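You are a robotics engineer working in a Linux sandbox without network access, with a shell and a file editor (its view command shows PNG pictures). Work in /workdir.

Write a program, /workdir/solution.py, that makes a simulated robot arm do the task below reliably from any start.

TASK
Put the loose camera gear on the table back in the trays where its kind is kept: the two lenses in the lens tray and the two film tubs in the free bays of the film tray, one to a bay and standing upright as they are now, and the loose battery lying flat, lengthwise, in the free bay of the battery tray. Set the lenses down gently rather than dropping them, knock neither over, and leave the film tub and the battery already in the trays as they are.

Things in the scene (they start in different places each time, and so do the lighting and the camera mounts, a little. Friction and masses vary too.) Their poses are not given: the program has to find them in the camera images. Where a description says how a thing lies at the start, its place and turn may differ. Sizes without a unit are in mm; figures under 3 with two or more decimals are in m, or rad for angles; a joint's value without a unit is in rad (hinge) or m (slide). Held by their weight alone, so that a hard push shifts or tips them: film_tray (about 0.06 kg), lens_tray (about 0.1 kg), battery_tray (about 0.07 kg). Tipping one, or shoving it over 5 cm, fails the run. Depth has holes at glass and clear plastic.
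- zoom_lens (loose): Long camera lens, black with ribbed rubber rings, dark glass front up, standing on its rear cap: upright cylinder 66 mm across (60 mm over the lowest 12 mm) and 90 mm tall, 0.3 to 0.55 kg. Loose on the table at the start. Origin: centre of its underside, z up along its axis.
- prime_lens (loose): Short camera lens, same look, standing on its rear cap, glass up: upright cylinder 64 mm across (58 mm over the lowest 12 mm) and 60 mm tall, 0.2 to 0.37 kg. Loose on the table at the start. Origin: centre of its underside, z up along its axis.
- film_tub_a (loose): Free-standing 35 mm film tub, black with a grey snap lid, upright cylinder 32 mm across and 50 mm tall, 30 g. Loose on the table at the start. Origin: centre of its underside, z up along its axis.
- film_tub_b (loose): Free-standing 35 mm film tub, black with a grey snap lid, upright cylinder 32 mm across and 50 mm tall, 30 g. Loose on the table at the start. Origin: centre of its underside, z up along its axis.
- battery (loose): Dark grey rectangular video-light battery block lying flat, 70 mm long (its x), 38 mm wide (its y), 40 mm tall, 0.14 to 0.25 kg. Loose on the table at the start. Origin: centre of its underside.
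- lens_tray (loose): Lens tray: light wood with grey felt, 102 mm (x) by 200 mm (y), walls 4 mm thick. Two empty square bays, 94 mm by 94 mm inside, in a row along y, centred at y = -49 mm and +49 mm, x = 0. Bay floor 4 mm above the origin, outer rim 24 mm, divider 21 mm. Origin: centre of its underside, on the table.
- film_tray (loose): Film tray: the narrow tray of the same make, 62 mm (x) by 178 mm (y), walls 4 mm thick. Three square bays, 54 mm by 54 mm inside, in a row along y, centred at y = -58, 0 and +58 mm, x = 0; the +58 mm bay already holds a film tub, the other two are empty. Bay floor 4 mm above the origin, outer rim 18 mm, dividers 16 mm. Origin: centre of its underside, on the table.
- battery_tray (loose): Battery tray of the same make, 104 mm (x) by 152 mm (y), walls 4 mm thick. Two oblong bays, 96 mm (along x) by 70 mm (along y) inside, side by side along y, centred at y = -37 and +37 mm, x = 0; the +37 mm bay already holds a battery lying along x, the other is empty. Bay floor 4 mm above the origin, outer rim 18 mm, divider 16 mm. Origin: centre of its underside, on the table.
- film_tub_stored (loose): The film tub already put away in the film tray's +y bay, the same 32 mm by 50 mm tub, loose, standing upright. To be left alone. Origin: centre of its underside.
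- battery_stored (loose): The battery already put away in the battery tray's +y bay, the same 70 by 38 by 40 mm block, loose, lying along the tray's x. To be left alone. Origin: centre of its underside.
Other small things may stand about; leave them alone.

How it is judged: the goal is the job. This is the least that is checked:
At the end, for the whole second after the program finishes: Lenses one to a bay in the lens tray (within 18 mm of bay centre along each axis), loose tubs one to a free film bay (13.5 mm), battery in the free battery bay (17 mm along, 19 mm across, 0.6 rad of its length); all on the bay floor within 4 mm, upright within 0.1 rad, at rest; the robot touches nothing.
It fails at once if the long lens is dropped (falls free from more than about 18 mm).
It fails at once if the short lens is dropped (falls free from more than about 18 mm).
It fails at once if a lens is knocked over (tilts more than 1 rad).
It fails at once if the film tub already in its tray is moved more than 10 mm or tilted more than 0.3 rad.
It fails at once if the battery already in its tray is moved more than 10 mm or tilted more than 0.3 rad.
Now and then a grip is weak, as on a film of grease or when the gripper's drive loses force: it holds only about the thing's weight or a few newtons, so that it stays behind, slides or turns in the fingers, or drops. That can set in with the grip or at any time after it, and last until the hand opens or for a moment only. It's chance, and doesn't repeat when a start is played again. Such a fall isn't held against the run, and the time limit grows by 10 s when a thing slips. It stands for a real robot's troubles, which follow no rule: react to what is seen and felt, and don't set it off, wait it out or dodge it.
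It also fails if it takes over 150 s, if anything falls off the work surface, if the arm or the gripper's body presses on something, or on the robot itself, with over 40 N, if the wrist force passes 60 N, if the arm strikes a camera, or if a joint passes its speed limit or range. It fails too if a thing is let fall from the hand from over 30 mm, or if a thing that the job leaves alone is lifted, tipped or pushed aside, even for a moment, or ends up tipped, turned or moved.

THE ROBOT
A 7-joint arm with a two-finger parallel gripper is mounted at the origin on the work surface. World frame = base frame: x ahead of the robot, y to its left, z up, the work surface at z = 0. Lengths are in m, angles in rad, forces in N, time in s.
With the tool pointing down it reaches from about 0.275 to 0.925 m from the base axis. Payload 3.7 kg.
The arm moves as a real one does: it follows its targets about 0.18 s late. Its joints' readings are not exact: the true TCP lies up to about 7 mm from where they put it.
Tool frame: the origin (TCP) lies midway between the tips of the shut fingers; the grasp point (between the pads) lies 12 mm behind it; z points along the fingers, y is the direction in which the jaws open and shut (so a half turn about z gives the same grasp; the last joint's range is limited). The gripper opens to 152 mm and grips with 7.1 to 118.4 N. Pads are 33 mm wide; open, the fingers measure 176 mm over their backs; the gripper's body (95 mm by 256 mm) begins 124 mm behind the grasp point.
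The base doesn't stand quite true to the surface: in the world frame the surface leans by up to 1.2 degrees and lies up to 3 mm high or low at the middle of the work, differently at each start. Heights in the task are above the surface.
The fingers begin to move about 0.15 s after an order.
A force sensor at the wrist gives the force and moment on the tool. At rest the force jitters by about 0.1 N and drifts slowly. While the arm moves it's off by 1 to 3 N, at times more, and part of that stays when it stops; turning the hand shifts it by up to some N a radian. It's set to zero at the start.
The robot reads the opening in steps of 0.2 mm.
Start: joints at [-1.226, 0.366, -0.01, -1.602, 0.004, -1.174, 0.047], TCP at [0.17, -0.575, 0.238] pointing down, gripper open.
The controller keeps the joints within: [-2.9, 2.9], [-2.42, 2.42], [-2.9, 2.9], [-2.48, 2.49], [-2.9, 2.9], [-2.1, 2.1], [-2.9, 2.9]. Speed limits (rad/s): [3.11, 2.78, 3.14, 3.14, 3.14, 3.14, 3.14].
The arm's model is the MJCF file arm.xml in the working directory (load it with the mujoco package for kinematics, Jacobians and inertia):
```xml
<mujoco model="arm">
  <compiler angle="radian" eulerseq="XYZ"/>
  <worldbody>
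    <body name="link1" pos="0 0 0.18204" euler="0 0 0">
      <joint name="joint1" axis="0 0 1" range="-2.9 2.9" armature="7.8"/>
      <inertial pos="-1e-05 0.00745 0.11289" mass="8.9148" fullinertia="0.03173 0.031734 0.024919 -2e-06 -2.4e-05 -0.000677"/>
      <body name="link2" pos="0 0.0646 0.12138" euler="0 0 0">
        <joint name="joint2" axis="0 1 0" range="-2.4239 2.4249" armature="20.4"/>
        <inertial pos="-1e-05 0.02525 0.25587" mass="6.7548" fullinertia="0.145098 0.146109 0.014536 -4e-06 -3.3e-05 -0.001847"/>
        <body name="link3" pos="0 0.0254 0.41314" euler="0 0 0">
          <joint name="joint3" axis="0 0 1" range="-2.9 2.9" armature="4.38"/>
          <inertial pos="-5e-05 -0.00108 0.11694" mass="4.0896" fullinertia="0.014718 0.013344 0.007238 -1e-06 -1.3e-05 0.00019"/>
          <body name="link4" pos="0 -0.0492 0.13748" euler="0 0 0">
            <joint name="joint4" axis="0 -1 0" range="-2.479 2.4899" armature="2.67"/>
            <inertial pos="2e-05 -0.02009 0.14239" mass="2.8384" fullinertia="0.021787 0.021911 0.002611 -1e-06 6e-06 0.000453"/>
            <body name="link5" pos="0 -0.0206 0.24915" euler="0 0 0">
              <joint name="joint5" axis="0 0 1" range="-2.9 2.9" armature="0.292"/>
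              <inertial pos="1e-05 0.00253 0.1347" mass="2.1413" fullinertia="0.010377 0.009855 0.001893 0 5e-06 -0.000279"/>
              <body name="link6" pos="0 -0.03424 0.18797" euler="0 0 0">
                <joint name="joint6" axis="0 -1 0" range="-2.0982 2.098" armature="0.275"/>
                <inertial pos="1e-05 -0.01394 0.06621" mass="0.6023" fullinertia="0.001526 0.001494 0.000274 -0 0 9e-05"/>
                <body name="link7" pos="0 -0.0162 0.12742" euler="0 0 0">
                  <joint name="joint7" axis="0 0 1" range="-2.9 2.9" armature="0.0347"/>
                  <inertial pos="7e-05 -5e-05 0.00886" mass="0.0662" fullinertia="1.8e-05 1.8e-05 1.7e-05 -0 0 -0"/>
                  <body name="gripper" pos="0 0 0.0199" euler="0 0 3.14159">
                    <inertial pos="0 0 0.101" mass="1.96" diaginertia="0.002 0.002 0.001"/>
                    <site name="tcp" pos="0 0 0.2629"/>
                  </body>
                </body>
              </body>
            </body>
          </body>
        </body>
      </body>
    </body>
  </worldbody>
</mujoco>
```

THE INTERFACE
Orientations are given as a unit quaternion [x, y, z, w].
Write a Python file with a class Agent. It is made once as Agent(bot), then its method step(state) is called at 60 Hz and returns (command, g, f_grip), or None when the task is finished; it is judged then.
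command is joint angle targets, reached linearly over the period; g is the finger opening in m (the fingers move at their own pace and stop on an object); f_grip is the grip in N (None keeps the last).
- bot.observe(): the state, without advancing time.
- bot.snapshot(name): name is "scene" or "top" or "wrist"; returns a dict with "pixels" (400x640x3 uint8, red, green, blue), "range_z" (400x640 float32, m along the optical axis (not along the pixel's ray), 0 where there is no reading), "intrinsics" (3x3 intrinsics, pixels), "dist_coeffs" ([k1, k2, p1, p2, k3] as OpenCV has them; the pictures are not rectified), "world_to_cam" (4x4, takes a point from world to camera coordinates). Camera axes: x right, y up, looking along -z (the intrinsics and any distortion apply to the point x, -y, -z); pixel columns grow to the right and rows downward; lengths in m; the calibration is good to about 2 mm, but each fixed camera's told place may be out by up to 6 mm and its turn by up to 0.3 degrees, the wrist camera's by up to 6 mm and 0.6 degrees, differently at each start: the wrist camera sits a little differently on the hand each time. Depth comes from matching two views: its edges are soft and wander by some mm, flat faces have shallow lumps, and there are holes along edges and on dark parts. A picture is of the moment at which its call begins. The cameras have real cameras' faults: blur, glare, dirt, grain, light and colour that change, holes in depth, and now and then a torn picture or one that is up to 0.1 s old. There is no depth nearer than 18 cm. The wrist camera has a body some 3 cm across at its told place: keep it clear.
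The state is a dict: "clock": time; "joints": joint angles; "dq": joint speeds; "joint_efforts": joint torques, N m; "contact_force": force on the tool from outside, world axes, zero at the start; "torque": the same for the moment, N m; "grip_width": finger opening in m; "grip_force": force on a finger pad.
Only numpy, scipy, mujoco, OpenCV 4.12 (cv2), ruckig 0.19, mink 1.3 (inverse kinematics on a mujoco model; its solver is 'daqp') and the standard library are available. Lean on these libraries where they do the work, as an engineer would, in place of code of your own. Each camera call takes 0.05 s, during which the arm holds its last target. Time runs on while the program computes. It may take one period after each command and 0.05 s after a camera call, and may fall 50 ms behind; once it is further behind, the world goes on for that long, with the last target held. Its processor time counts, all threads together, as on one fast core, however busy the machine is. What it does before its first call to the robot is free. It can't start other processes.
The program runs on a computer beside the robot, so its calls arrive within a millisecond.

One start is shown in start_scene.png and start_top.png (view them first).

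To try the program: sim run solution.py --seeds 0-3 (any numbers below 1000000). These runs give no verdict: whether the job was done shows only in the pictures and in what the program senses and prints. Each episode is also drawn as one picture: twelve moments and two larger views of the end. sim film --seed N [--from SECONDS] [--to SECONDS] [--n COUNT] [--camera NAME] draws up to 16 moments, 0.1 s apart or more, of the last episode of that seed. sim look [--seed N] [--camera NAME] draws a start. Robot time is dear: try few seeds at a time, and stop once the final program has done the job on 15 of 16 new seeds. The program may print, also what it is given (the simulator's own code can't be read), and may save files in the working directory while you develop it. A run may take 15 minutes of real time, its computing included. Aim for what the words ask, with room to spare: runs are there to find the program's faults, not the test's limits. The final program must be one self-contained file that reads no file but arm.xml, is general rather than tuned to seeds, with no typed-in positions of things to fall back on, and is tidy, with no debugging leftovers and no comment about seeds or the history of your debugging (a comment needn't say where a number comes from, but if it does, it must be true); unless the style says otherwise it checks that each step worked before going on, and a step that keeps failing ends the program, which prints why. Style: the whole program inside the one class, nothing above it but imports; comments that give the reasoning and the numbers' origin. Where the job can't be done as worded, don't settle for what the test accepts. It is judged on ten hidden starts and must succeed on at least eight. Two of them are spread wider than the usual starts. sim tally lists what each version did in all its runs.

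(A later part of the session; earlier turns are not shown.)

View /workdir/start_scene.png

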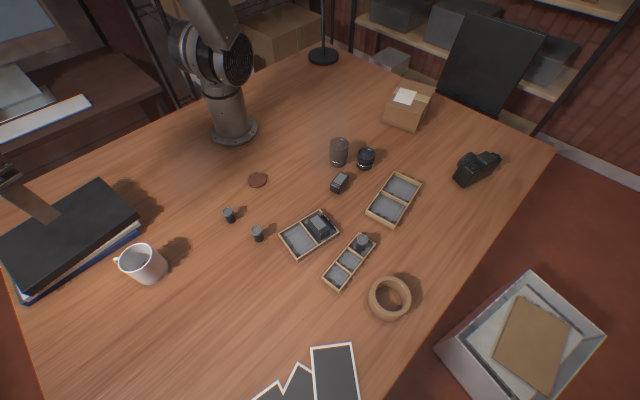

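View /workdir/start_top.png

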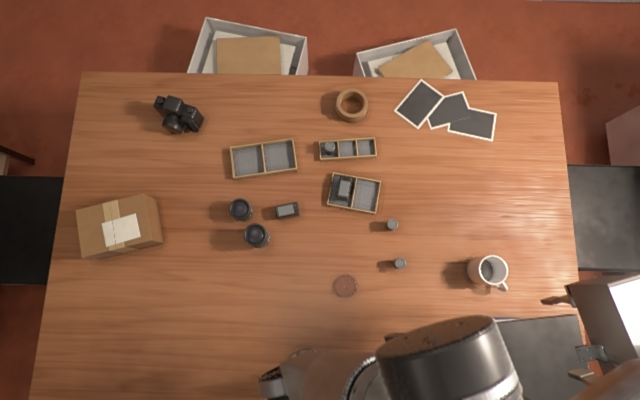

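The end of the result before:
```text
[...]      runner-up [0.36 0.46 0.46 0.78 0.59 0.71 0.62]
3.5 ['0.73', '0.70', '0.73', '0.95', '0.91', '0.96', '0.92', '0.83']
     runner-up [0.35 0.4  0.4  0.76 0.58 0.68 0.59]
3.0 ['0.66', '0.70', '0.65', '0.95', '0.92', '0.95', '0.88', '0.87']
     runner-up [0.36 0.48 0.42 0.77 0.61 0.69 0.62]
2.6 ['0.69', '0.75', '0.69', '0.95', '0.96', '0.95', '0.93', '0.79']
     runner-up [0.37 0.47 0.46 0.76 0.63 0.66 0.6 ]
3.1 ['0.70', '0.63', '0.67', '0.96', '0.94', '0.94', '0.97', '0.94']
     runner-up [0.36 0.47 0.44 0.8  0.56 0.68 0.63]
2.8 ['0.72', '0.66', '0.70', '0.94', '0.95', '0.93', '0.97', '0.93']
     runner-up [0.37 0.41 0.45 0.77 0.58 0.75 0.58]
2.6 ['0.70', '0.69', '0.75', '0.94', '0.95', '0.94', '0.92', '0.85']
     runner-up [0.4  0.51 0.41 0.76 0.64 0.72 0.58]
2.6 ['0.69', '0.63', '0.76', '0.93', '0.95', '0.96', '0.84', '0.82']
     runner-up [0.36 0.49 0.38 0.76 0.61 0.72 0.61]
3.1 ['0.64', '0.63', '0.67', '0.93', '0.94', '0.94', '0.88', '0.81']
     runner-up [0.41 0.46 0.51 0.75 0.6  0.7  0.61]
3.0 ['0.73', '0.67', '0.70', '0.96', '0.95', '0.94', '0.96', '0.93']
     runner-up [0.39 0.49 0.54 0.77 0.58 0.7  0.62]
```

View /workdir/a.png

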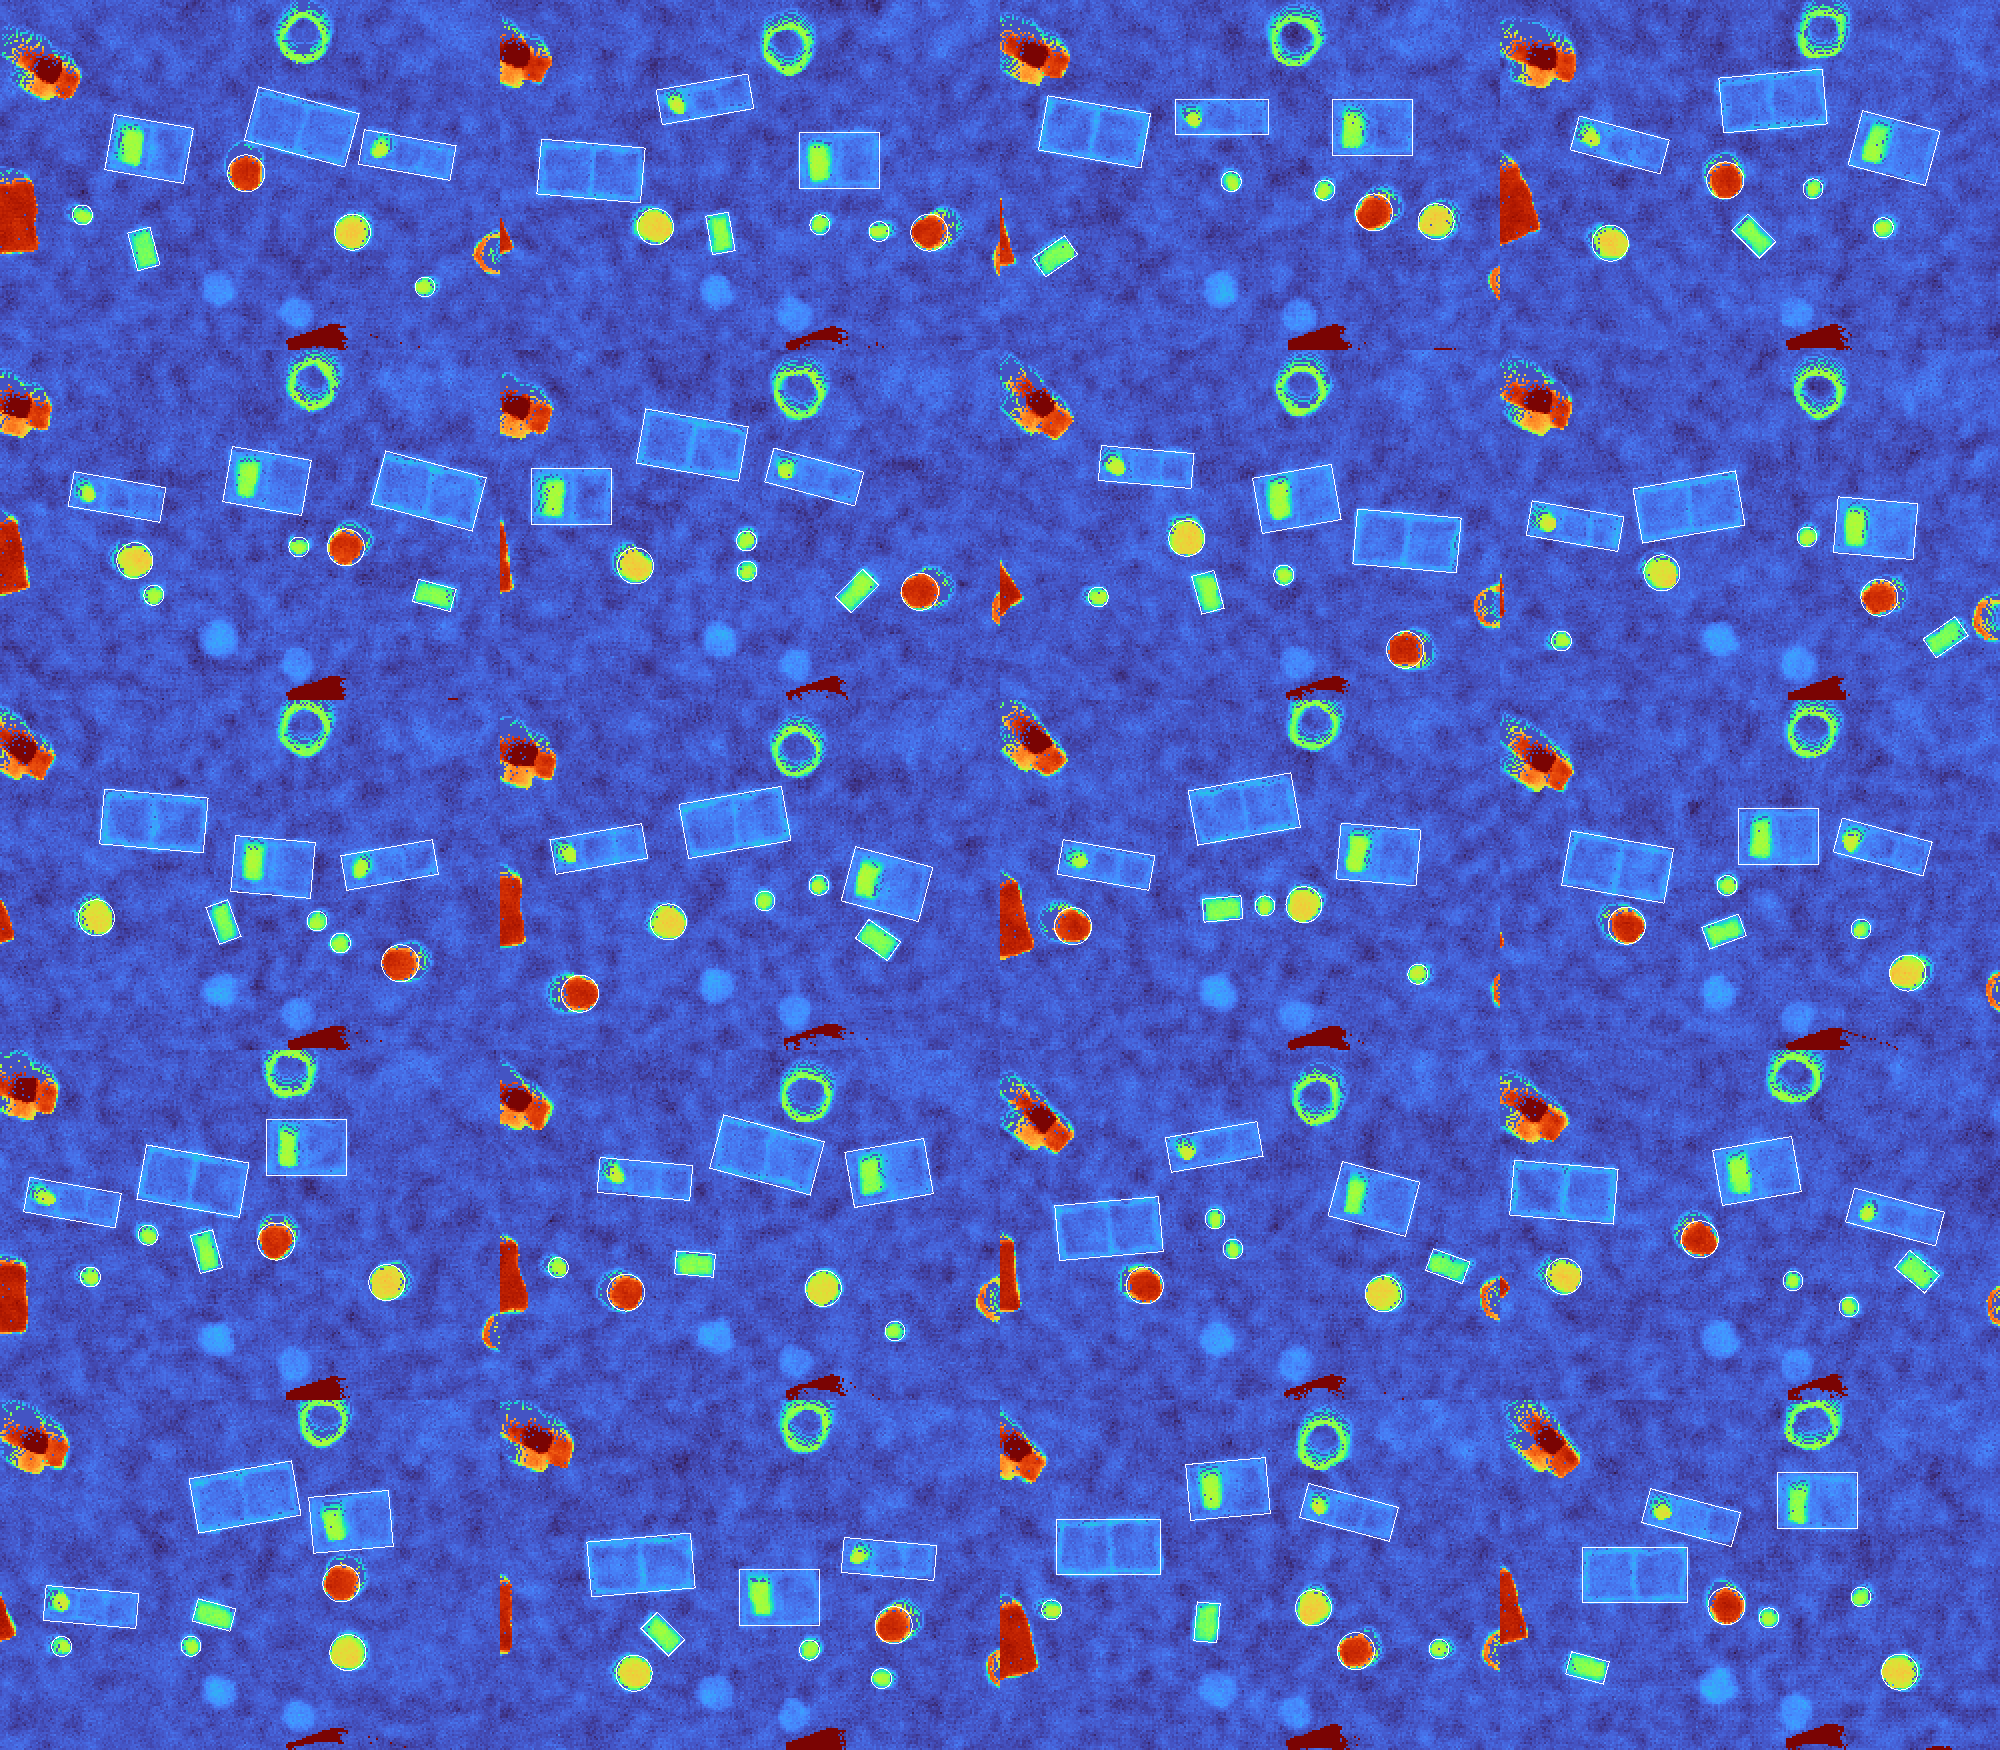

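```bash
cd /workdir; cat > devtail.py <<'E'


import pickle, time
_Base = Agent
class _Bot:
    def __init__(s, bot): s.bot=bot; s.rec=[]
    def observe(s): return s.bot.observe()
    def snapshot(s, n):
        d=s.bot.snapshot(n); s.rec.append((n,d,s.bot.observe())); return d
class Agent(_Base):
    def __init__(s, bot):
        s.log=[]; s.said=[]
        super().__init__(_Bot(bot))
    def say(s,t):
        s.said.append((s.state['clock'],t,len(s.bot.rec))); super().say(t)
    def step(s, st):
        try: r=super().step(st)
        except Exception:
            import traceback; print(traceback.format_exc()); r=None
        s.log.append((st,s.pose.copy(),s.opening))
        if r is None:
            name=f'data/r{time.time_ns()//10**6%10**8}.pkl'; print(name)
            pickle.dump(dict(rec=s.bot.rec,log=s.log,said=s.said,table=s.table,cam=s.camera_error),open(name,'wb'))
        return r
E
cat > dev.sh <<'E'
cat solution.py devtail.py $2 > dev.py; sim run dev.py --seeds $1
E
df -h . | tail -1; time sh dev.sh 1-3
```

```text
/dev/vda        252G  2.7G   79G   4% /
seed 1: stopped at 80.26 s: the program stopped with an error, or used up its computing time (80.26 s, 4.29 s of it while the program computed)
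  peaks (forces smoothed over 0.04 s; joint_speed as a share of its limit): {'wrist_N': 19.49, 'joint_speed': 0.57}
  printed:
    Traceback (most recent call last):
      File "/workdir/dev.py", line 556, in step
        pickle.dump(dict(rec=s.bot.rec,log=s.log,said=s.said,table=s.table,cam=s.camera_error),open(name,'wb'))
        ~~~~~~~~~~~^^^^^^^^^^^^^^^^^^^^^^^^^^^^^^^^^^^^^^^^^^^^^^^^^^^^^^^^^^^^^^^^^^^^^^^^^^^^^^^^^^^^^^^^^^^^
    OSError: [Errno 27] File too large
      0.0 s  camera error [[-4.9, -3.2, -1.3], [-4.5, -4.2, -1.1]]
      0.0 s  lens tray [0.558 0.318] 3.05 0.71
      0.0 s  battery tray [ 0.58  -0.178] 0.09 0.67
      0.0 s  film tray [0.699 0.09 ] 0.26 0.66
      0.0 s  zoom lens [ 0.435 -0.359] 0.00 0.93
      0.0 s  prime lens [0.447 0.19 ] 0.00 0.94
      0.0 s  battery [0.433 0.058] 0.17 0.95
      0.0 s  film tub [ 0.452 -0.141] 0.00 0.89
      0.0 s  film tub [ 0.436 -0.258] 0.00 0.81
      3.4 s  battery tray [ 0.577 -0.181] 0.02 0.91 shift [-0.0026 -0.003 ]
      5.5 s  film tray [0.697  0.0852] 0.23 0.91 shift [-0.0024 -0.0048]
      7.7 s  lens tray [0.5549 0.3077] 3.11 0.86 shift [-0.0031 -0.0103]
      9.9 s  battery [0.4299 0.0555] 0.10 0.95 shift [-0.0001  0.0031]
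     13.6 s  grip 0.0377 50.0 room 0.053
     13.6 s  held (array([0.04, 0.65, 1.71]), 50.0)
     13.6 s  to [ 0.578 -0.218] yaw 0.02 room 0.012
     13.6 s  route [(array([ 0.514, -0.046]), np.float32(0.015)), (array([ 0.578, -0.218]), np.float32(0.059))]
     14.5 s  lifted (array([ 0.04,  1.08, -2.19]), 50.0)
     17.7 s  held (array([ 0.29,  1.48, -2.08]), 50.0)
     19.9 s  touch True 0.0016
     22.4 s  battery placed 0.94 off [0.0002 0.0005] 0.02 tray 0.87 [0.0011 0.    ]
     24.5 s  film tub [ 0.4474 -0.1423] 0.00 0.90 shift [-0.0016  0.005 ]
     27.5 s  grip 0.0315 25.0 room 0.067
     27.5 s  held (array([0.41, 0.71, 0.51]), 25.0)
     27.5 s  to [0.697 0.085] yaw -1.18 room 0.025
     27.5 s  route [(array([0.634, 0.078]), np.float32(0.015)), (array([0.697, 0.085]), np.float32(0.046))]
     28.4 s  lifted (array([ 0.58,  0.27, -0.28]), 10.4)
     32.0 s  held (array([-0.01,  0.29, -0.42]), 25.0)
     33.9 s  touch True 0.0020
     36.3 s  film tub placed 0.87 off [0.0006 0.0013] -0.23 tray 0.90 [0.0015 0.0011]
     38.5 s  film tub [ 0.4321 -0.2587] 0.00 0.89 shift [-0.0015  0.0053]
     41.5 s  grip 0.0315 25.0 room 0.049
     41.5 s  held (array([0.4 , 0.28, 0.49]), 25.0)
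     41.5 s  to [0.71  0.029] yaw -1.18 room 0.027
     41.5 s  route [(array([0.534, 0.018]), np.float32(0.015)), (array([0.71 , 0.029]), np.float32(0.046))]
     42.4 s  lifted (array([0.05, 0.23, 0.01]), 25.0)
     46.5 s  held (array([-0.08, -0.01, -0.04]), 25.0)
     48.7 s  touch True -0.0004
     51.1 s  film tub placed 0.88 off [0.0012 0.0003] -0.23 tray 0.90 [0.     0.0018]
     53.1 s  prime lens [0.4434 0.1824] 0.00 0.94 shift [-0.0009 -0.0018]
     56.1 s  grip 0.0633 50.0 room 1.000
     56.1 s  held (array([ 2.43, -5.23,  5.82]), 50.0)
     56.1 s  to [0.553 0.259] yaw -1.18 room 0.127
     56.1 s  route [(array([0.553, 0.259]), np.float32(0.039))]
     57.2 s  lifted (array([-0.03,  0.47, -3.4 ]), 50.0)
     58.6 s  held (array([ 0.24,  0.14, -2.98]), 50.0)
     60.6 s  touch True -0.0002
     63.0 s  prime lens placed 0.92 off [0.0003 0.0021] -3.11 tray 0.87 [0.0001 0.0013]
     66.0 s  zoom lens [ 0.4343 -0.3587] 0.00 0.94 shift [0.0021 0.0068]
     68.8 s  grip 0.0653 50.0 room 0.098
     68.8 s  held (array([-1.61,  0.41,  4.07]), 50.0)
     68.8 s  to [0.557 0.357] yaw -1.18 room 0.039
     68.8 s  route [(array([0.434, 0.298]), np.float32(0.015)), (array([0.557, 0.357]), np.float32(0.047))]
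     69.7 s  lifted (array([ 0.3 ,  0.31, -3.21]), 50.0)
     75.1 s  held (array([ 0.23,  0.17, -3.48]), 50.0)
     77.6 s  touch True -0.0029
     80.1 s  zoom lens placed 0.91 off [0.002 0.   ] -3.11 tray 0.83 [0.0001 0.0003]
     80.1 s  everything is put away
    data/r21434474.pkl
seed 2: stopped at 74.08 s: the program stopped with an error, or used up its computing time (74.08 s, 4.07 s of it while the program computed)
  peaks (forces smoothed over 0.04 s; joint_speed as a share of its limit): {'wrist_N': 22.39, 'joint_speed': 0.42}
  printed:
    Traceback (most recent call last):
      File "/workdir/dev.py", line 556, in step
        pickle.dump(dict(rec=s.bot.rec,log=s.log,said=s.said,table=s.table,cam=s.camera_error),open(name,'wb'))
        ~~~~~~~~~~~^^^^^^^^^^^^^^^^^^^^^^^^^^^^^^^^^^^^^^^^^^^^^^^^^^^^^^^^^^^^^^^^^^^^^^^^^^^^^^^^^^^^^^^^^^^^
    OSError: [Errno 27] File too large
      0.0 s  camera error [[-6.0, 2.4, 1.1], [-6.9, 1.2, 0.2]]
      0.0 s  lens tray [ 0.646 -0.104] 2.88 0.69
      0.0 s  battery tray [0.602 0.202] 6.11 0.75
      0.0 s  film tray [ 0.59  -0.316] 6.11 0.70
      0.0 s  zoom lens [0.553 0.008] 0.00 0.95
      0.0 s  prime lens [ 0.436 -0.204] 0.00 0.95
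      0.0 s  battery [0.401 0.211] 0.17 0.94
      0.0 s  film tub [0.468 0.334] 0.00 0.88
      0.0 s  film tub [ 0.326 -0.35 ] 0.00 0.86
      3.1 s  film tray [ 0.587 -0.317] 6.07 0.93 shift [-0.003  -0.0013]
      5.4 s  lens tray [ 0.639  -0.1047] 2.91 0.86 shift [-0.007  -0.0007]
      7.6 s  battery tray [0.597 0.199] 6.11 0.91 shift [-0.005 -0.003]
      9.5 s  battery [0.3951 0.2123] 0.24 0.96 shift [-0.0013  0.0025]
     13.0 s  grip 0.0377 49.9 room 0.082
     13.0 s  held (array([ 0.37, -0.84,  0.97]), 49.9)
     13.0 s  to [0.591 0.163] yaw -0.17 room 0.011
     13.0 s  route [(array([0.482, 0.174]), np.float32(0.015)), (array([0.591, 0.163]), np.float32(0.033))]
     13.9 s  lifted (array([ 0.33,  0.21, -1.64]), 49.9)
     16.8 s  held (array([-0.33, -0.26, -1.97]), 49.9)
     18.8 s  touch True -0.0000
     21.2 s  battery placed 0.95 off [ 0.     -0.0011] -3.11 tray 0.90 [0. 0.]
     23.3 s  film tub [0.4625 0.3341] 0.00 0.91 shift [-0.0007  0.0018]
     26.3 s  grip 0.0315 25.0 room 0.051
     26.3 s  held (array([0.06, 0.03, 0.48]), 25.0)
     26.3 s  to [ 0.587 -0.317] yaw 1.18 room 0.026
     26.3 s  route [(array([ 0.442, -0.098]), np.float32(0.015)), (array([ 0.587, -0.317]), np.float32(0.069))]
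     27.2 s  lifted (array([ 0.1 , -0.05, -0.67]), 25.0)
     32.1 s  held (array([-0.32,  0.29, -0.41]), 25.0)
     34.5 s  touch True 0.0006
     37.1 s  film tub placed 0.89 off [ 0.0005 -0.0016] -6.07 tray 0.92 [0.002  0.0017]
     39.0 s  film tub [ 0.3213 -0.3474] 0.00 0.91 shift [0.0003 0.0042]
     42.1 s  grip 0.0315 25.0 room 0.074
     42.1 s  held (array([-0.38,  0.1 ,  0.28]), 25.0)
     42.1 s  to [ 0.575 -0.374] yaw 1.31 room 0.025
     42.1 s  route [(array([ 0.51 , -0.374]), np.float32(0.015)), (array([ 0.575, -0.374]), np.float32(0.046))]
     43.0 s  lifted (array([-0.36, -0.22, -0.27]), 25.0)
     46.1 s  held (array([-0.36,  0.07, -0.29]), 25.0)
     48.2 s  touch True -0.0002
     50.7 s  film tub placed 0.88 off [ 0.0008 -0.0001] -6.07 tray 0.91 [0.002 0.002]
     52.6 s  prime lens [ 0.4305 -0.2023] 0.00 0.93 shift [-0.0006  0.0033]
     55.7 s  grip 0.0633 50.0 room 0.107
     55.7 s  held (array([ 0.03, -0.23,  1.  ]), 50.0)
     55.7 s  to [ 0.628 -0.152] yaw 1.31 room 0.080
     55.7 s  route [(array([ 0.628, -0.152]), np.float32(0.039))]
     56.7 s  lifted (array([-0.36,  0.27, -3.29]), 50.0)
     58.4 s  held (array([-0.44,  0.05, -3.  ]), 50.0)
     60.0 s  touch True 0.0036
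     62.4 s  prime lens placed 0.92 off [0.0011 0.0008] -2.91 tray 0.87 [0.002  0.0017]
     64.1 s  zoom lens [0.5474 0.0077] 0.00 0.93 shift [-0.0005  0.0016]
     67.0 s  grip 0.0653 50.0 room 0.101
     67.0 s  held (array([-1.68,  1.06,  4.61]), 50.0)
     67.0 s  to [ 0.65  -0.057] yaw 1.31 room 0.049
     67.0 s  route [(array([ 0.65 , -0.057]), np.float32(0.039))]
     68.1 s  lifted (array([-0.52,  0.16, -4.25]), 50.0)
     69.4 s  held (array([-0.44,  0.64, -4.2 ]), 50.0)
     71.4 s  touch True 0.0000
     73.9 s  zoom lens placed 0.92 off [ 0.0007 -0.0002] -2.91 tray 0.86 [0.0017 0.0017]
     73.9 s  everything is put away
    data/r21427992.pkl
seed 3: stopped at 81.88 s: the program stopped with an error, or used up its computing time (81.88 s, 3.21 s of it while the program computed)
  peaks (forces smoothed over 0.04 s; joint_speed as a share of its limit): {'wrist_N': 21.67, 'joint_speed': 0.61}
  printed:
    Traceback (most recent call last):
      File "/workdir/dev.py", line 556, in step
        pickle.dump(dict(rec=s.bot.rec,log=s.log,said=s.said,table=s.table,cam=s.camera_error),open(name,'wb'))
        ~~~~~~~~~~~^^^^^^^^^^^^^^^^^^^^^^^^^^^^^^^^^^^^^^^^^^^^^^^^^^^^^^^^^^^^^^^^^^^^^^^^^^^^^^^^^^^^^^^^^^^^
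    OSError: [Errno 27] File too large
      0.0 s  camera error [[-2.9, 0.5, -3.1], [-1.7, 0.5, -2.1]]
      0.0 s  lens tray [0.636 0.312] 2.97 0.70
      0.0 s  battery tray [ 0.646 -0.246] 0.00 0.66
      0.0 s  film tray [0.666 0.056] 0.00 0.60
      0.0 s  zoom lens [ 0.474 -0.247] 0.00 0.93
      0.0 s  prime lens [ 0.457 -0.372] 0.00 0.94
      0.0 s  battery [0.388 0.39 ] 2.09 0.93
      0.0 s  film tub [0.534 0.034] 0.00 0.92
      0.0 s  film tub [ 0.518 -0.147] 0.00 0.90
      3.0 s  battery tray [ 0.641  -0.2381] 0.02 0.88 shift [-0.005   0.0079]
      5.1 s  film tray [0.659  0.0604] 0.05 0.92 shift [-0.0065  0.0042]
      7.2 s  lens tray [0.631 0.315] 2.98 0.86 shift [-0.0046  0.0028]
      9.2 s  battery [0.3857 0.3921] 2.16 0.96 shift [ 0.0034 -0.0025]
     12.8 s  grip 0.0377 50.0 room 0.052
     12.8 s  held (array([-0.22, -0.42, -0.36]), 50.0)
     12.8 s  to [ 0.642 -0.275] yaw 0.02 room 0.013
     12.8 s  route [(array([ 0.478, -0.074]), np.float32(0.015)), (array([ 0.642, -0.275]), np.float32(0.065))]
     13.7 s  lifted (array([ 0.1 , -0.02, -2.41]), 50.0)
     18.6 s  held (array([ 0.17, -0.06, -2.54]), 23.7)
     21.2 s  touch True -0.0016
     23.7 s  battery placed 0.95 off [0.0004 0.0005] 0.02 tray 0.87 [0.     0.0011]
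     25.9 s  film tub [0.5303 0.04  ] 0.00 0.94 shift [0.0012 0.0011]
     29.1 s  grip 0.0315 25.0 room 0.100
     29.1 s  held (array([-0.19, -0.17,  0.49]), 25.0)
     29.1 s  to [0.659 0.06 ] yaw -1.31 room 0.026
     29.1 s  route [(array([0.659, 0.06 ]), np.float32(0.046))]
     30.2 s  lifted (array([-0.26, -0.19, -0.5 ]), 25.0)
     32.2 s  held (array([-0.14,  0.01, -0.65]), 25.0)
     34.3 s  touch True 0.0001
     36.8 s  film tub placed 0.89 off [0.0008 0.0015] -0.05 tray 0.91 [ 0.002 -0.   ]
     38.5 s  film tub [ 0.5178 -0.1415] 0.00 0.92 shift [0.0052 0.0006]
     41.6 s  grip 0.0315 25.0 room 0.042
     41.6 s  held (array([ 0.05, -0.37,  0.03]), 25.0)
     41.6 s  to [0.662 0.002] yaw -1.31 room 0.026
     41.6 s  route [(array([ 0.602, -0.034]), np.float32(0.015)), (array([0.662, 0.002]), np.float32(0.046))]
     42.5 s  lifted (array([-0.11, -0.38, -0.44]), 25.0)
     45.3 s  held (array([ 0.29, -0.31, -0.74]), 25.0)
     47.5 s  touch True -0.0008
     49.9 s  film tub placed 0.90 off [ 0.0019 -0.0001] -0.05 tray 0.92 [0.002  0.0006]
     52.3 s  prime lens [ 0.4552 -0.3608] 0.00 0.93 shift [0.0036 0.0065]
     55.2 s  grip 0.0633 50.0 room 0.061
     55.2 s  held (array([-2.21, -1.37,  3.15]), 50.0)
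     55.2 s  to [0.623 0.267] yaw -1.31 room 0.108
     55.2 s  route [(array([ 0.334, -0.274]), np.float32(0.015)), (array([0.623, 0.267]), np.float32(0.039))]
     56.1 s  lifted (array([ 0.04, -0.24, -3.1 ]), 50.0)
     61.0 s  held (array([ 0.1 , -0.06, -2.53]), 50.0)
     62.9 s  touch True 0.0009
     65.5 s  prime lens placed 0.92 off [0.0014 0.0012] -2.98 tray 0.87 [0.002 0.   ]
     68.1 s  zoom lens [ 0.4737 -0.2397] 0.00 0.90 shift [0.0052 0.0026]
     71.0 s  grip 0.0653 50.0 room 0.078
     71.0 s  held (array([-3.94, -2.56,  6.72]), 50.0)
     71.0 s  to [0.639 0.363] yaw -1.31 room 0.041
     71.0 s  route [(array([0.522, 0.314]), np.float32(0.027)), (array([0.639, 0.363]), np.float32(0.047))]
     72.0 s  lifted (array([-0.04, -0.05, -5.14]), 50.0)
     76.9 s  held (array([-0.11,  0.04, -5.4 ]), 50.0)
     79.3 s  touch False -0.0036
     81.7 s  zoom lens placed 0.91 off [ 0.0018 -0.0002] -2.98 tray 0.86 [0.002 0.   ]
     81.7 s  everything is put away
    data/r21445502.pkl
seed 1 drawn, picture: /workdir/pics/film_26_1.png
seed 2 drawn, picture: /workdir/pics/film_26_2.png
seed 3 drawn, picture: /workdir/pics/film_26_3.png
3 run

real	4m11.997s
user	0m0.067s
sys	0m0.013s
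```

View /workdir/pics/film_26_3.png

```bash
cd /workdir; ls -la data/r*; rm data/r*.pkl; python - <<'E'
s=open('devtail.py').read()
s=s.replace("""            name=f'data/r{time.time_ns()//10**6%10**8}.pkl'; print(name)
            pickle.dump(dict(rec=s.bot.rec,""","""            import os
            name=f'data/r{time.time_ns()//10**6%10**8}'; print(name); os.mkdir(name)
            for i,x in enumerate(s.bot.rec): pickle.dump(x,open(f'{name}/{i}.pkl','wb'))
            name+='/log.pkl'
            pickle.dump(dict(""")
open('devtail.py','w').write(s)
E
time sh dev.sh 4-7 | grep -E "seed|peaks|data|touch|lifted|held|Giving|: it|: the|: no|placed"
```

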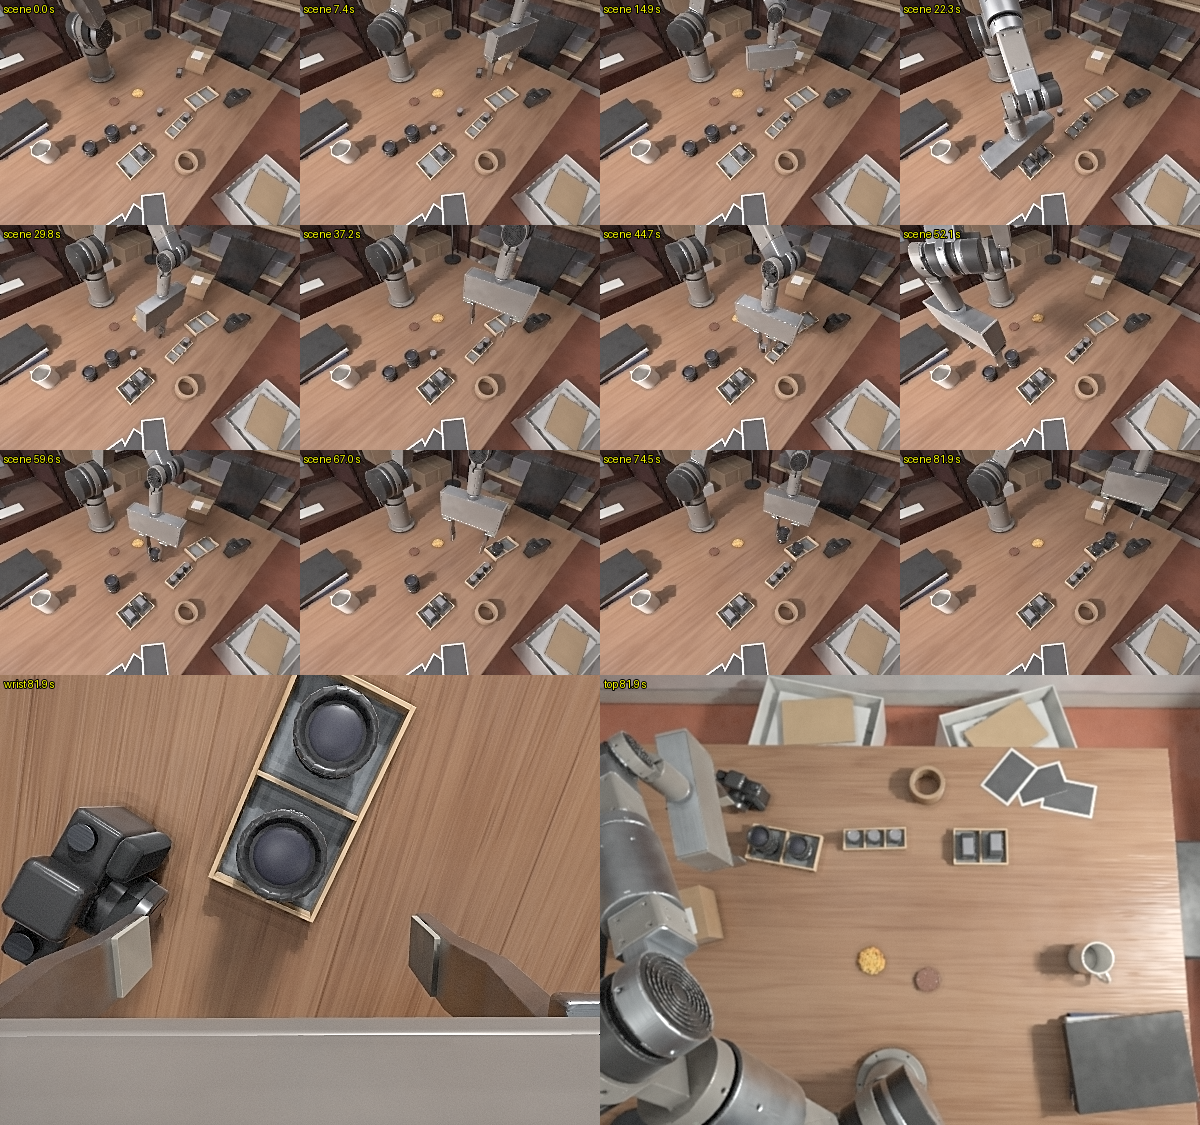

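```text
-rw-r--r-- 1 agent agent 67108864 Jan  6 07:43 data/r21427992.pkl
-rw-r--r-- 1 agent agent 67108864 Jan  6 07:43 data/r21434474.pkl
-rw-r--r-- 1 agent agent 67108864 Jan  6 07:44 data/r21445502.pkl
seed 4: ran (81.97 s, 5.43 s of it while the program computed)
  peaks (forces smoothed over 0.04 s; joint_speed as a share of its limit): {'wrist_N': 20.23, 'joint_speed': 0.5}
     14.2 s  held (array([ 0.39, -0.16,  0.74]), 49.9)
     15.2 s  lifted (array([ 0.35, -0.31, -1.72]), 49.9)
     19.5 s  held (array([ 0.54, -0.25, -1.5 ]), 49.9)
     21.8 s  touch True -0.0027
     24.3 s  battery placed 0.94 off [-0.0001  0.002 ] 0.00 tray 0.87 [-0.0001  0.0003]
     30.1 s  held (array([ 0.26, -0.18,  0.2 ]), 25.0)
     31.2 s  lifted (array([ 0.48, -0.26, -0.38]), 25.0)
     34.4 s  held (array([ 0.65,  0.1 , -0.44]), 25.0)
     36.4 s  touch True 0.0010
     38.9 s  film tub placed 0.87 off [-0.0011  0.0003] -6.07 tray 0.91 [-0.002   0.0008]
     43.7 s  held (array([ 1.15,  0.5 , -0.47]), 25.0)
     44.6 s  lifted (array([ 0.93,  0.33, -0.04]), 25.0)
     47.7 s  held (array([ 0.67, -0.01, -0.47]), 25.0)
     49.7 s  touch True 0.0011
     52.3 s  film tub placed 0.90 off [-0.0003  0.0003] -6.07 tray 0.91 [-0.002   0.0009]
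     57.7 s  held (array([1.1 , 0.24, 0.66]), 50.0)
     58.7 s  lifted (array([ 0.9 ,  0.45, -2.6 ]), 50.0)
     60.5 s  held (array([ 0.4,  0.3, -2.2]), 50.0)
     62.4 s  touch True 0.0017
     64.7 s  prime lens placed 0.91 off [-0.0004 -0.0004] -2.98 tray 0.85 [-0.002   0.0003]
     70.3 s  held (array([0.98, 3.46, 3.75]), 50.0)
     71.2 s  lifted (array([ 0.84, -0.09, -4.1 ]), 50.0)
     75.9 s  held (array([ 0.68,  0.09, -4.3 ]), 50.0)
     77.8 s  touch True 0.0014
     80.2 s  zoom lens placed 0.92 off [-0.001  -0.0007] -2.98 tray 0.89 [0.     0.0004]
    data/r21727897
seed 5: ran (81.79 s, 5.12 s of it while the program computed)
  peaks (forces smoothed over 0.04 s; joint_speed as a share of its limit): {'wrist_N': 21.47, 'joint_speed': 0.49}
     14.3 s  held (array([-0.09, -0.96,  1.64]), 49.9)
     15.4 s  lifted (array([ 0.1 , -0.08, -2.14]), 49.9)
     19.2 s  held (array([-0.19, -0.3 , -1.76]), 49.9)
     21.3 s  touch True -0.0005
     23.8 s  battery placed 0.94 off [ 0.0011 -0.0003] -3.14 tray 0.89 [0.     0.0008]
     28.9 s  held (array([0.06, 0.18, 0.03]), 25.0)
     29.8 s  lifted (array([-0.52, -0.5 , -0.12]), 25.0)
     33.3 s  held (array([ 0.77, -0.3 , -0.33]), 25.0)
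     35.6 s  touch True -0.0019
     38.0 s  film tub placed 0.91 off [-0.0001  0.0007] -6.18 tray 0.92 [0.0012 0.0016]
     43.7 s  held (array([-0.03, -0.54,  0.8 ]), 25.0)
     44.8 s  lifted (array([ 0.26, -0.66, -0.49]), 25.0)
     48.2 s  held (array([ 0.11, -0.6 , -0.38]), 25.0)
     50.4 s  touch True -0.0003
     52.8 s  film tub placed 0.92 off [ 0.0008 -0.0003] -6.18 tray 0.92 [0.0012 0.0001]
     57.4 s  held (array([ 0.13, -0.55,  1.22]), 50.0)
     58.3 s  lifted (array([ 0.01, -0.46, -2.67]), 50.0)
     63.2 s  held (array([ 0.06, -0.6 , -2.5 ]), 50.0)
     65.0 s  touch True 0.0020
     67.4 s  prime lens placed 0.93 off [ 0.0003 -0.0018] -2.91 tray 0.91 [0.002 0.   ]
     72.5 s  held (array([0.65, 1.79, 2.96]), 50.0)
     73.5 s  lifted (array([ 0.1 , -0.97, -4.87]), 50.0)
     75.0 s  held (array([-0.01, -0.53, -4.82]), 50.0)
     77.1 s  touch True 0.0001
     79.5 s  zoom lens placed 0.91 off [ 0.0007 -0.0013] -2.91 tray 0.91 [0.002  0.0007]
    data/r21718123
seed 6: ran (78.58 s, 4.62 s of it while the program computed)
  peaks (forces smoothed over 0.04 s; joint_speed as a share of its limit): {'wrist_N': 18.64, 'joint_speed': 0.38}
     13.1 s  held (array([-0.69, -1.22,  3.21]), 50.0)
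     14.0 s  lifted (array([-0.75, -0.4 , -1.83]), 50.0)
     17.1 s  held (array([-0.74, -0.18, -1.24]), 50.0)
     19.3 s  touch True 0.0013
     21.8 s  battery placed 0.94 off [0.0002 0.0002] 0.03 tray 0.89 [0. 0.]
     26.9 s  held (array([-0.77, -0.17,  0.19]), 25.0)
     27.8 s  lifted (array([-1.06, -0.19, -0.19]), 25.0)
     31.6 s  held (array([-1.09, -0.84, -0.53]), 25.0)
     34.1 s  touch True -0.0028
     36.5 s  film tub placed 0.84 off [-0.001  0.001] 0.05 tray 0.90 [ 0.    -0.001]
     41.5 s  held (array([-0.74, -0.54,  0.24]), 25.0)
     42.4 s  lifted (array([-0.57, -0.69,  0.07]), 25.0)
     45.6 s  held (array([-0.56, -0.38, -0.17]), 25.0)
     47.5 s  touch True 0.0016
     49.9 s  film tub placed 0.87 off [-0.0007 -0.0001] 0.05 tray 0.91 [ 0.     -0.0007]
     54.6 s  held (array([-0.37, -0.2 ,  1.45]), 50.0)
     55.5 s  lifted (array([-0.67, -0.34, -2.07]), 50.0)
     59.5 s  held (array([-0.73, -0.72, -2.23]), 29.2)
     61.2 s  touch True 0.0033
     63.6 s  prime lens placed 0.93 off [-0.0015 -0.0006] -3.05 tray 0.88 [-0.0009 -0.0009]
     68.5 s  held (array([-0.03,  0.61,  0.5 ]), 50.0)
     69.4 s  lifted (array([-0.71, -0.54, -4.91]), 50.0)
     72.3 s  held (array([-0.99, -0.33, -5.04]), 50.0)
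     74.3 s  touch True -0.0003
     76.7 s  zoom lens placed 0.90 off [-0.0005  0.0006] -3.05 tray 0.83 [-0.0009 -0.0009]
    data/r21729587
seed 7: ran (79.28 s, 5.14 s of it while the program computed)
  peaks (forces smoothed over 0.04 s; joint_speed as a share of its limit): {'wrist_N': 23.31, 'joint_speed': 0.38}
     14.9 s  held (array([0.03, 0.1 , 2.06]), 50.0)
     15.8 s  lifted (array([-0.13, -0.09, -1.61]), 49.9)
     19.1 s  held (array([-0.36, -0.14, -1.79]), 49.9)
     20.8 s  touch True 0.0019
     23.3 s  battery placed 0.95 off [0.0004 0.001 ] -3.11 tray 0.88 [0.0019 0.0008]
     28.6 s  held (array([-0.32,  0.64, -0.55]), 25.0)
     29.5 s  lifted (array([ 0.16,  0.51, -0.11]), 25.0)
     33.8 s  held (array([-0.67, -0.58, -0.12]), 25.0)
     36.2 s  touch True -0.0014
     38.6 s  film tub placed 0.90 off [-0.0005  0.0007] -6.14 tray 0.90 [ 0.     -0.0008]
     43.5 s  held (array([-0.95, -0.44,  1.54]), 25.0)
     44.4 s  lifted (array([-0.48, -0.44, -0.03]), 25.0)
     47.3 s  held (array([-0.31, -0.12,  0.53]), 25.0)
     49.2 s  touch True 0.0022
     51.6 s  film tub placed 0.91 off [-0.0001 -0.0007] -6.14 tray 0.90 [ 0.     -0.0005]
     56.3 s  held (array([-0.38, -0.62,  0.67]), 15.8)
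     57.3 s  lifted (array([-0.48,  0.04, -3.39]), 50.0)
     58.6 s  held (array([-0.21, -0.33, -3.3 ]), 50.0)
     60.5 s  touch True 0.0020
     62.9 s  prime lens placed 0.91 off [0.0004 0.    ] -0.17 tray 0.84 [ 0.0008 -0.0011]
     68.3 s  held (array([-0.26, -0.47, -0.81]), 50.0)
     69.2 s  lifted (array([-0.29, -0.59, -4.49]), 50.0)
     72.8 s  held (array([-0.31,  0.05, -4.76]), 50.0)
     74.8 s  touch True 0.0010
     77.2 s  zoom lens placed 0.90 off [-0.0006  0.0005] -0.17 tray 0.82 [ 0.     -0.0004]
    data/r21729228
seed 4 drawn, picture: /workdir/pics/film_30_4.png
seed 5 drawn, picture: /workdir/pics/film_30_5.png
seed 6 drawn, picture: /workdir/pics/film_30_6.png
seed 7 drawn, picture: /workdir/pics/film_30_7.png

real	4m39.554s
user	0m0.079s
sys	0m0.040s
```

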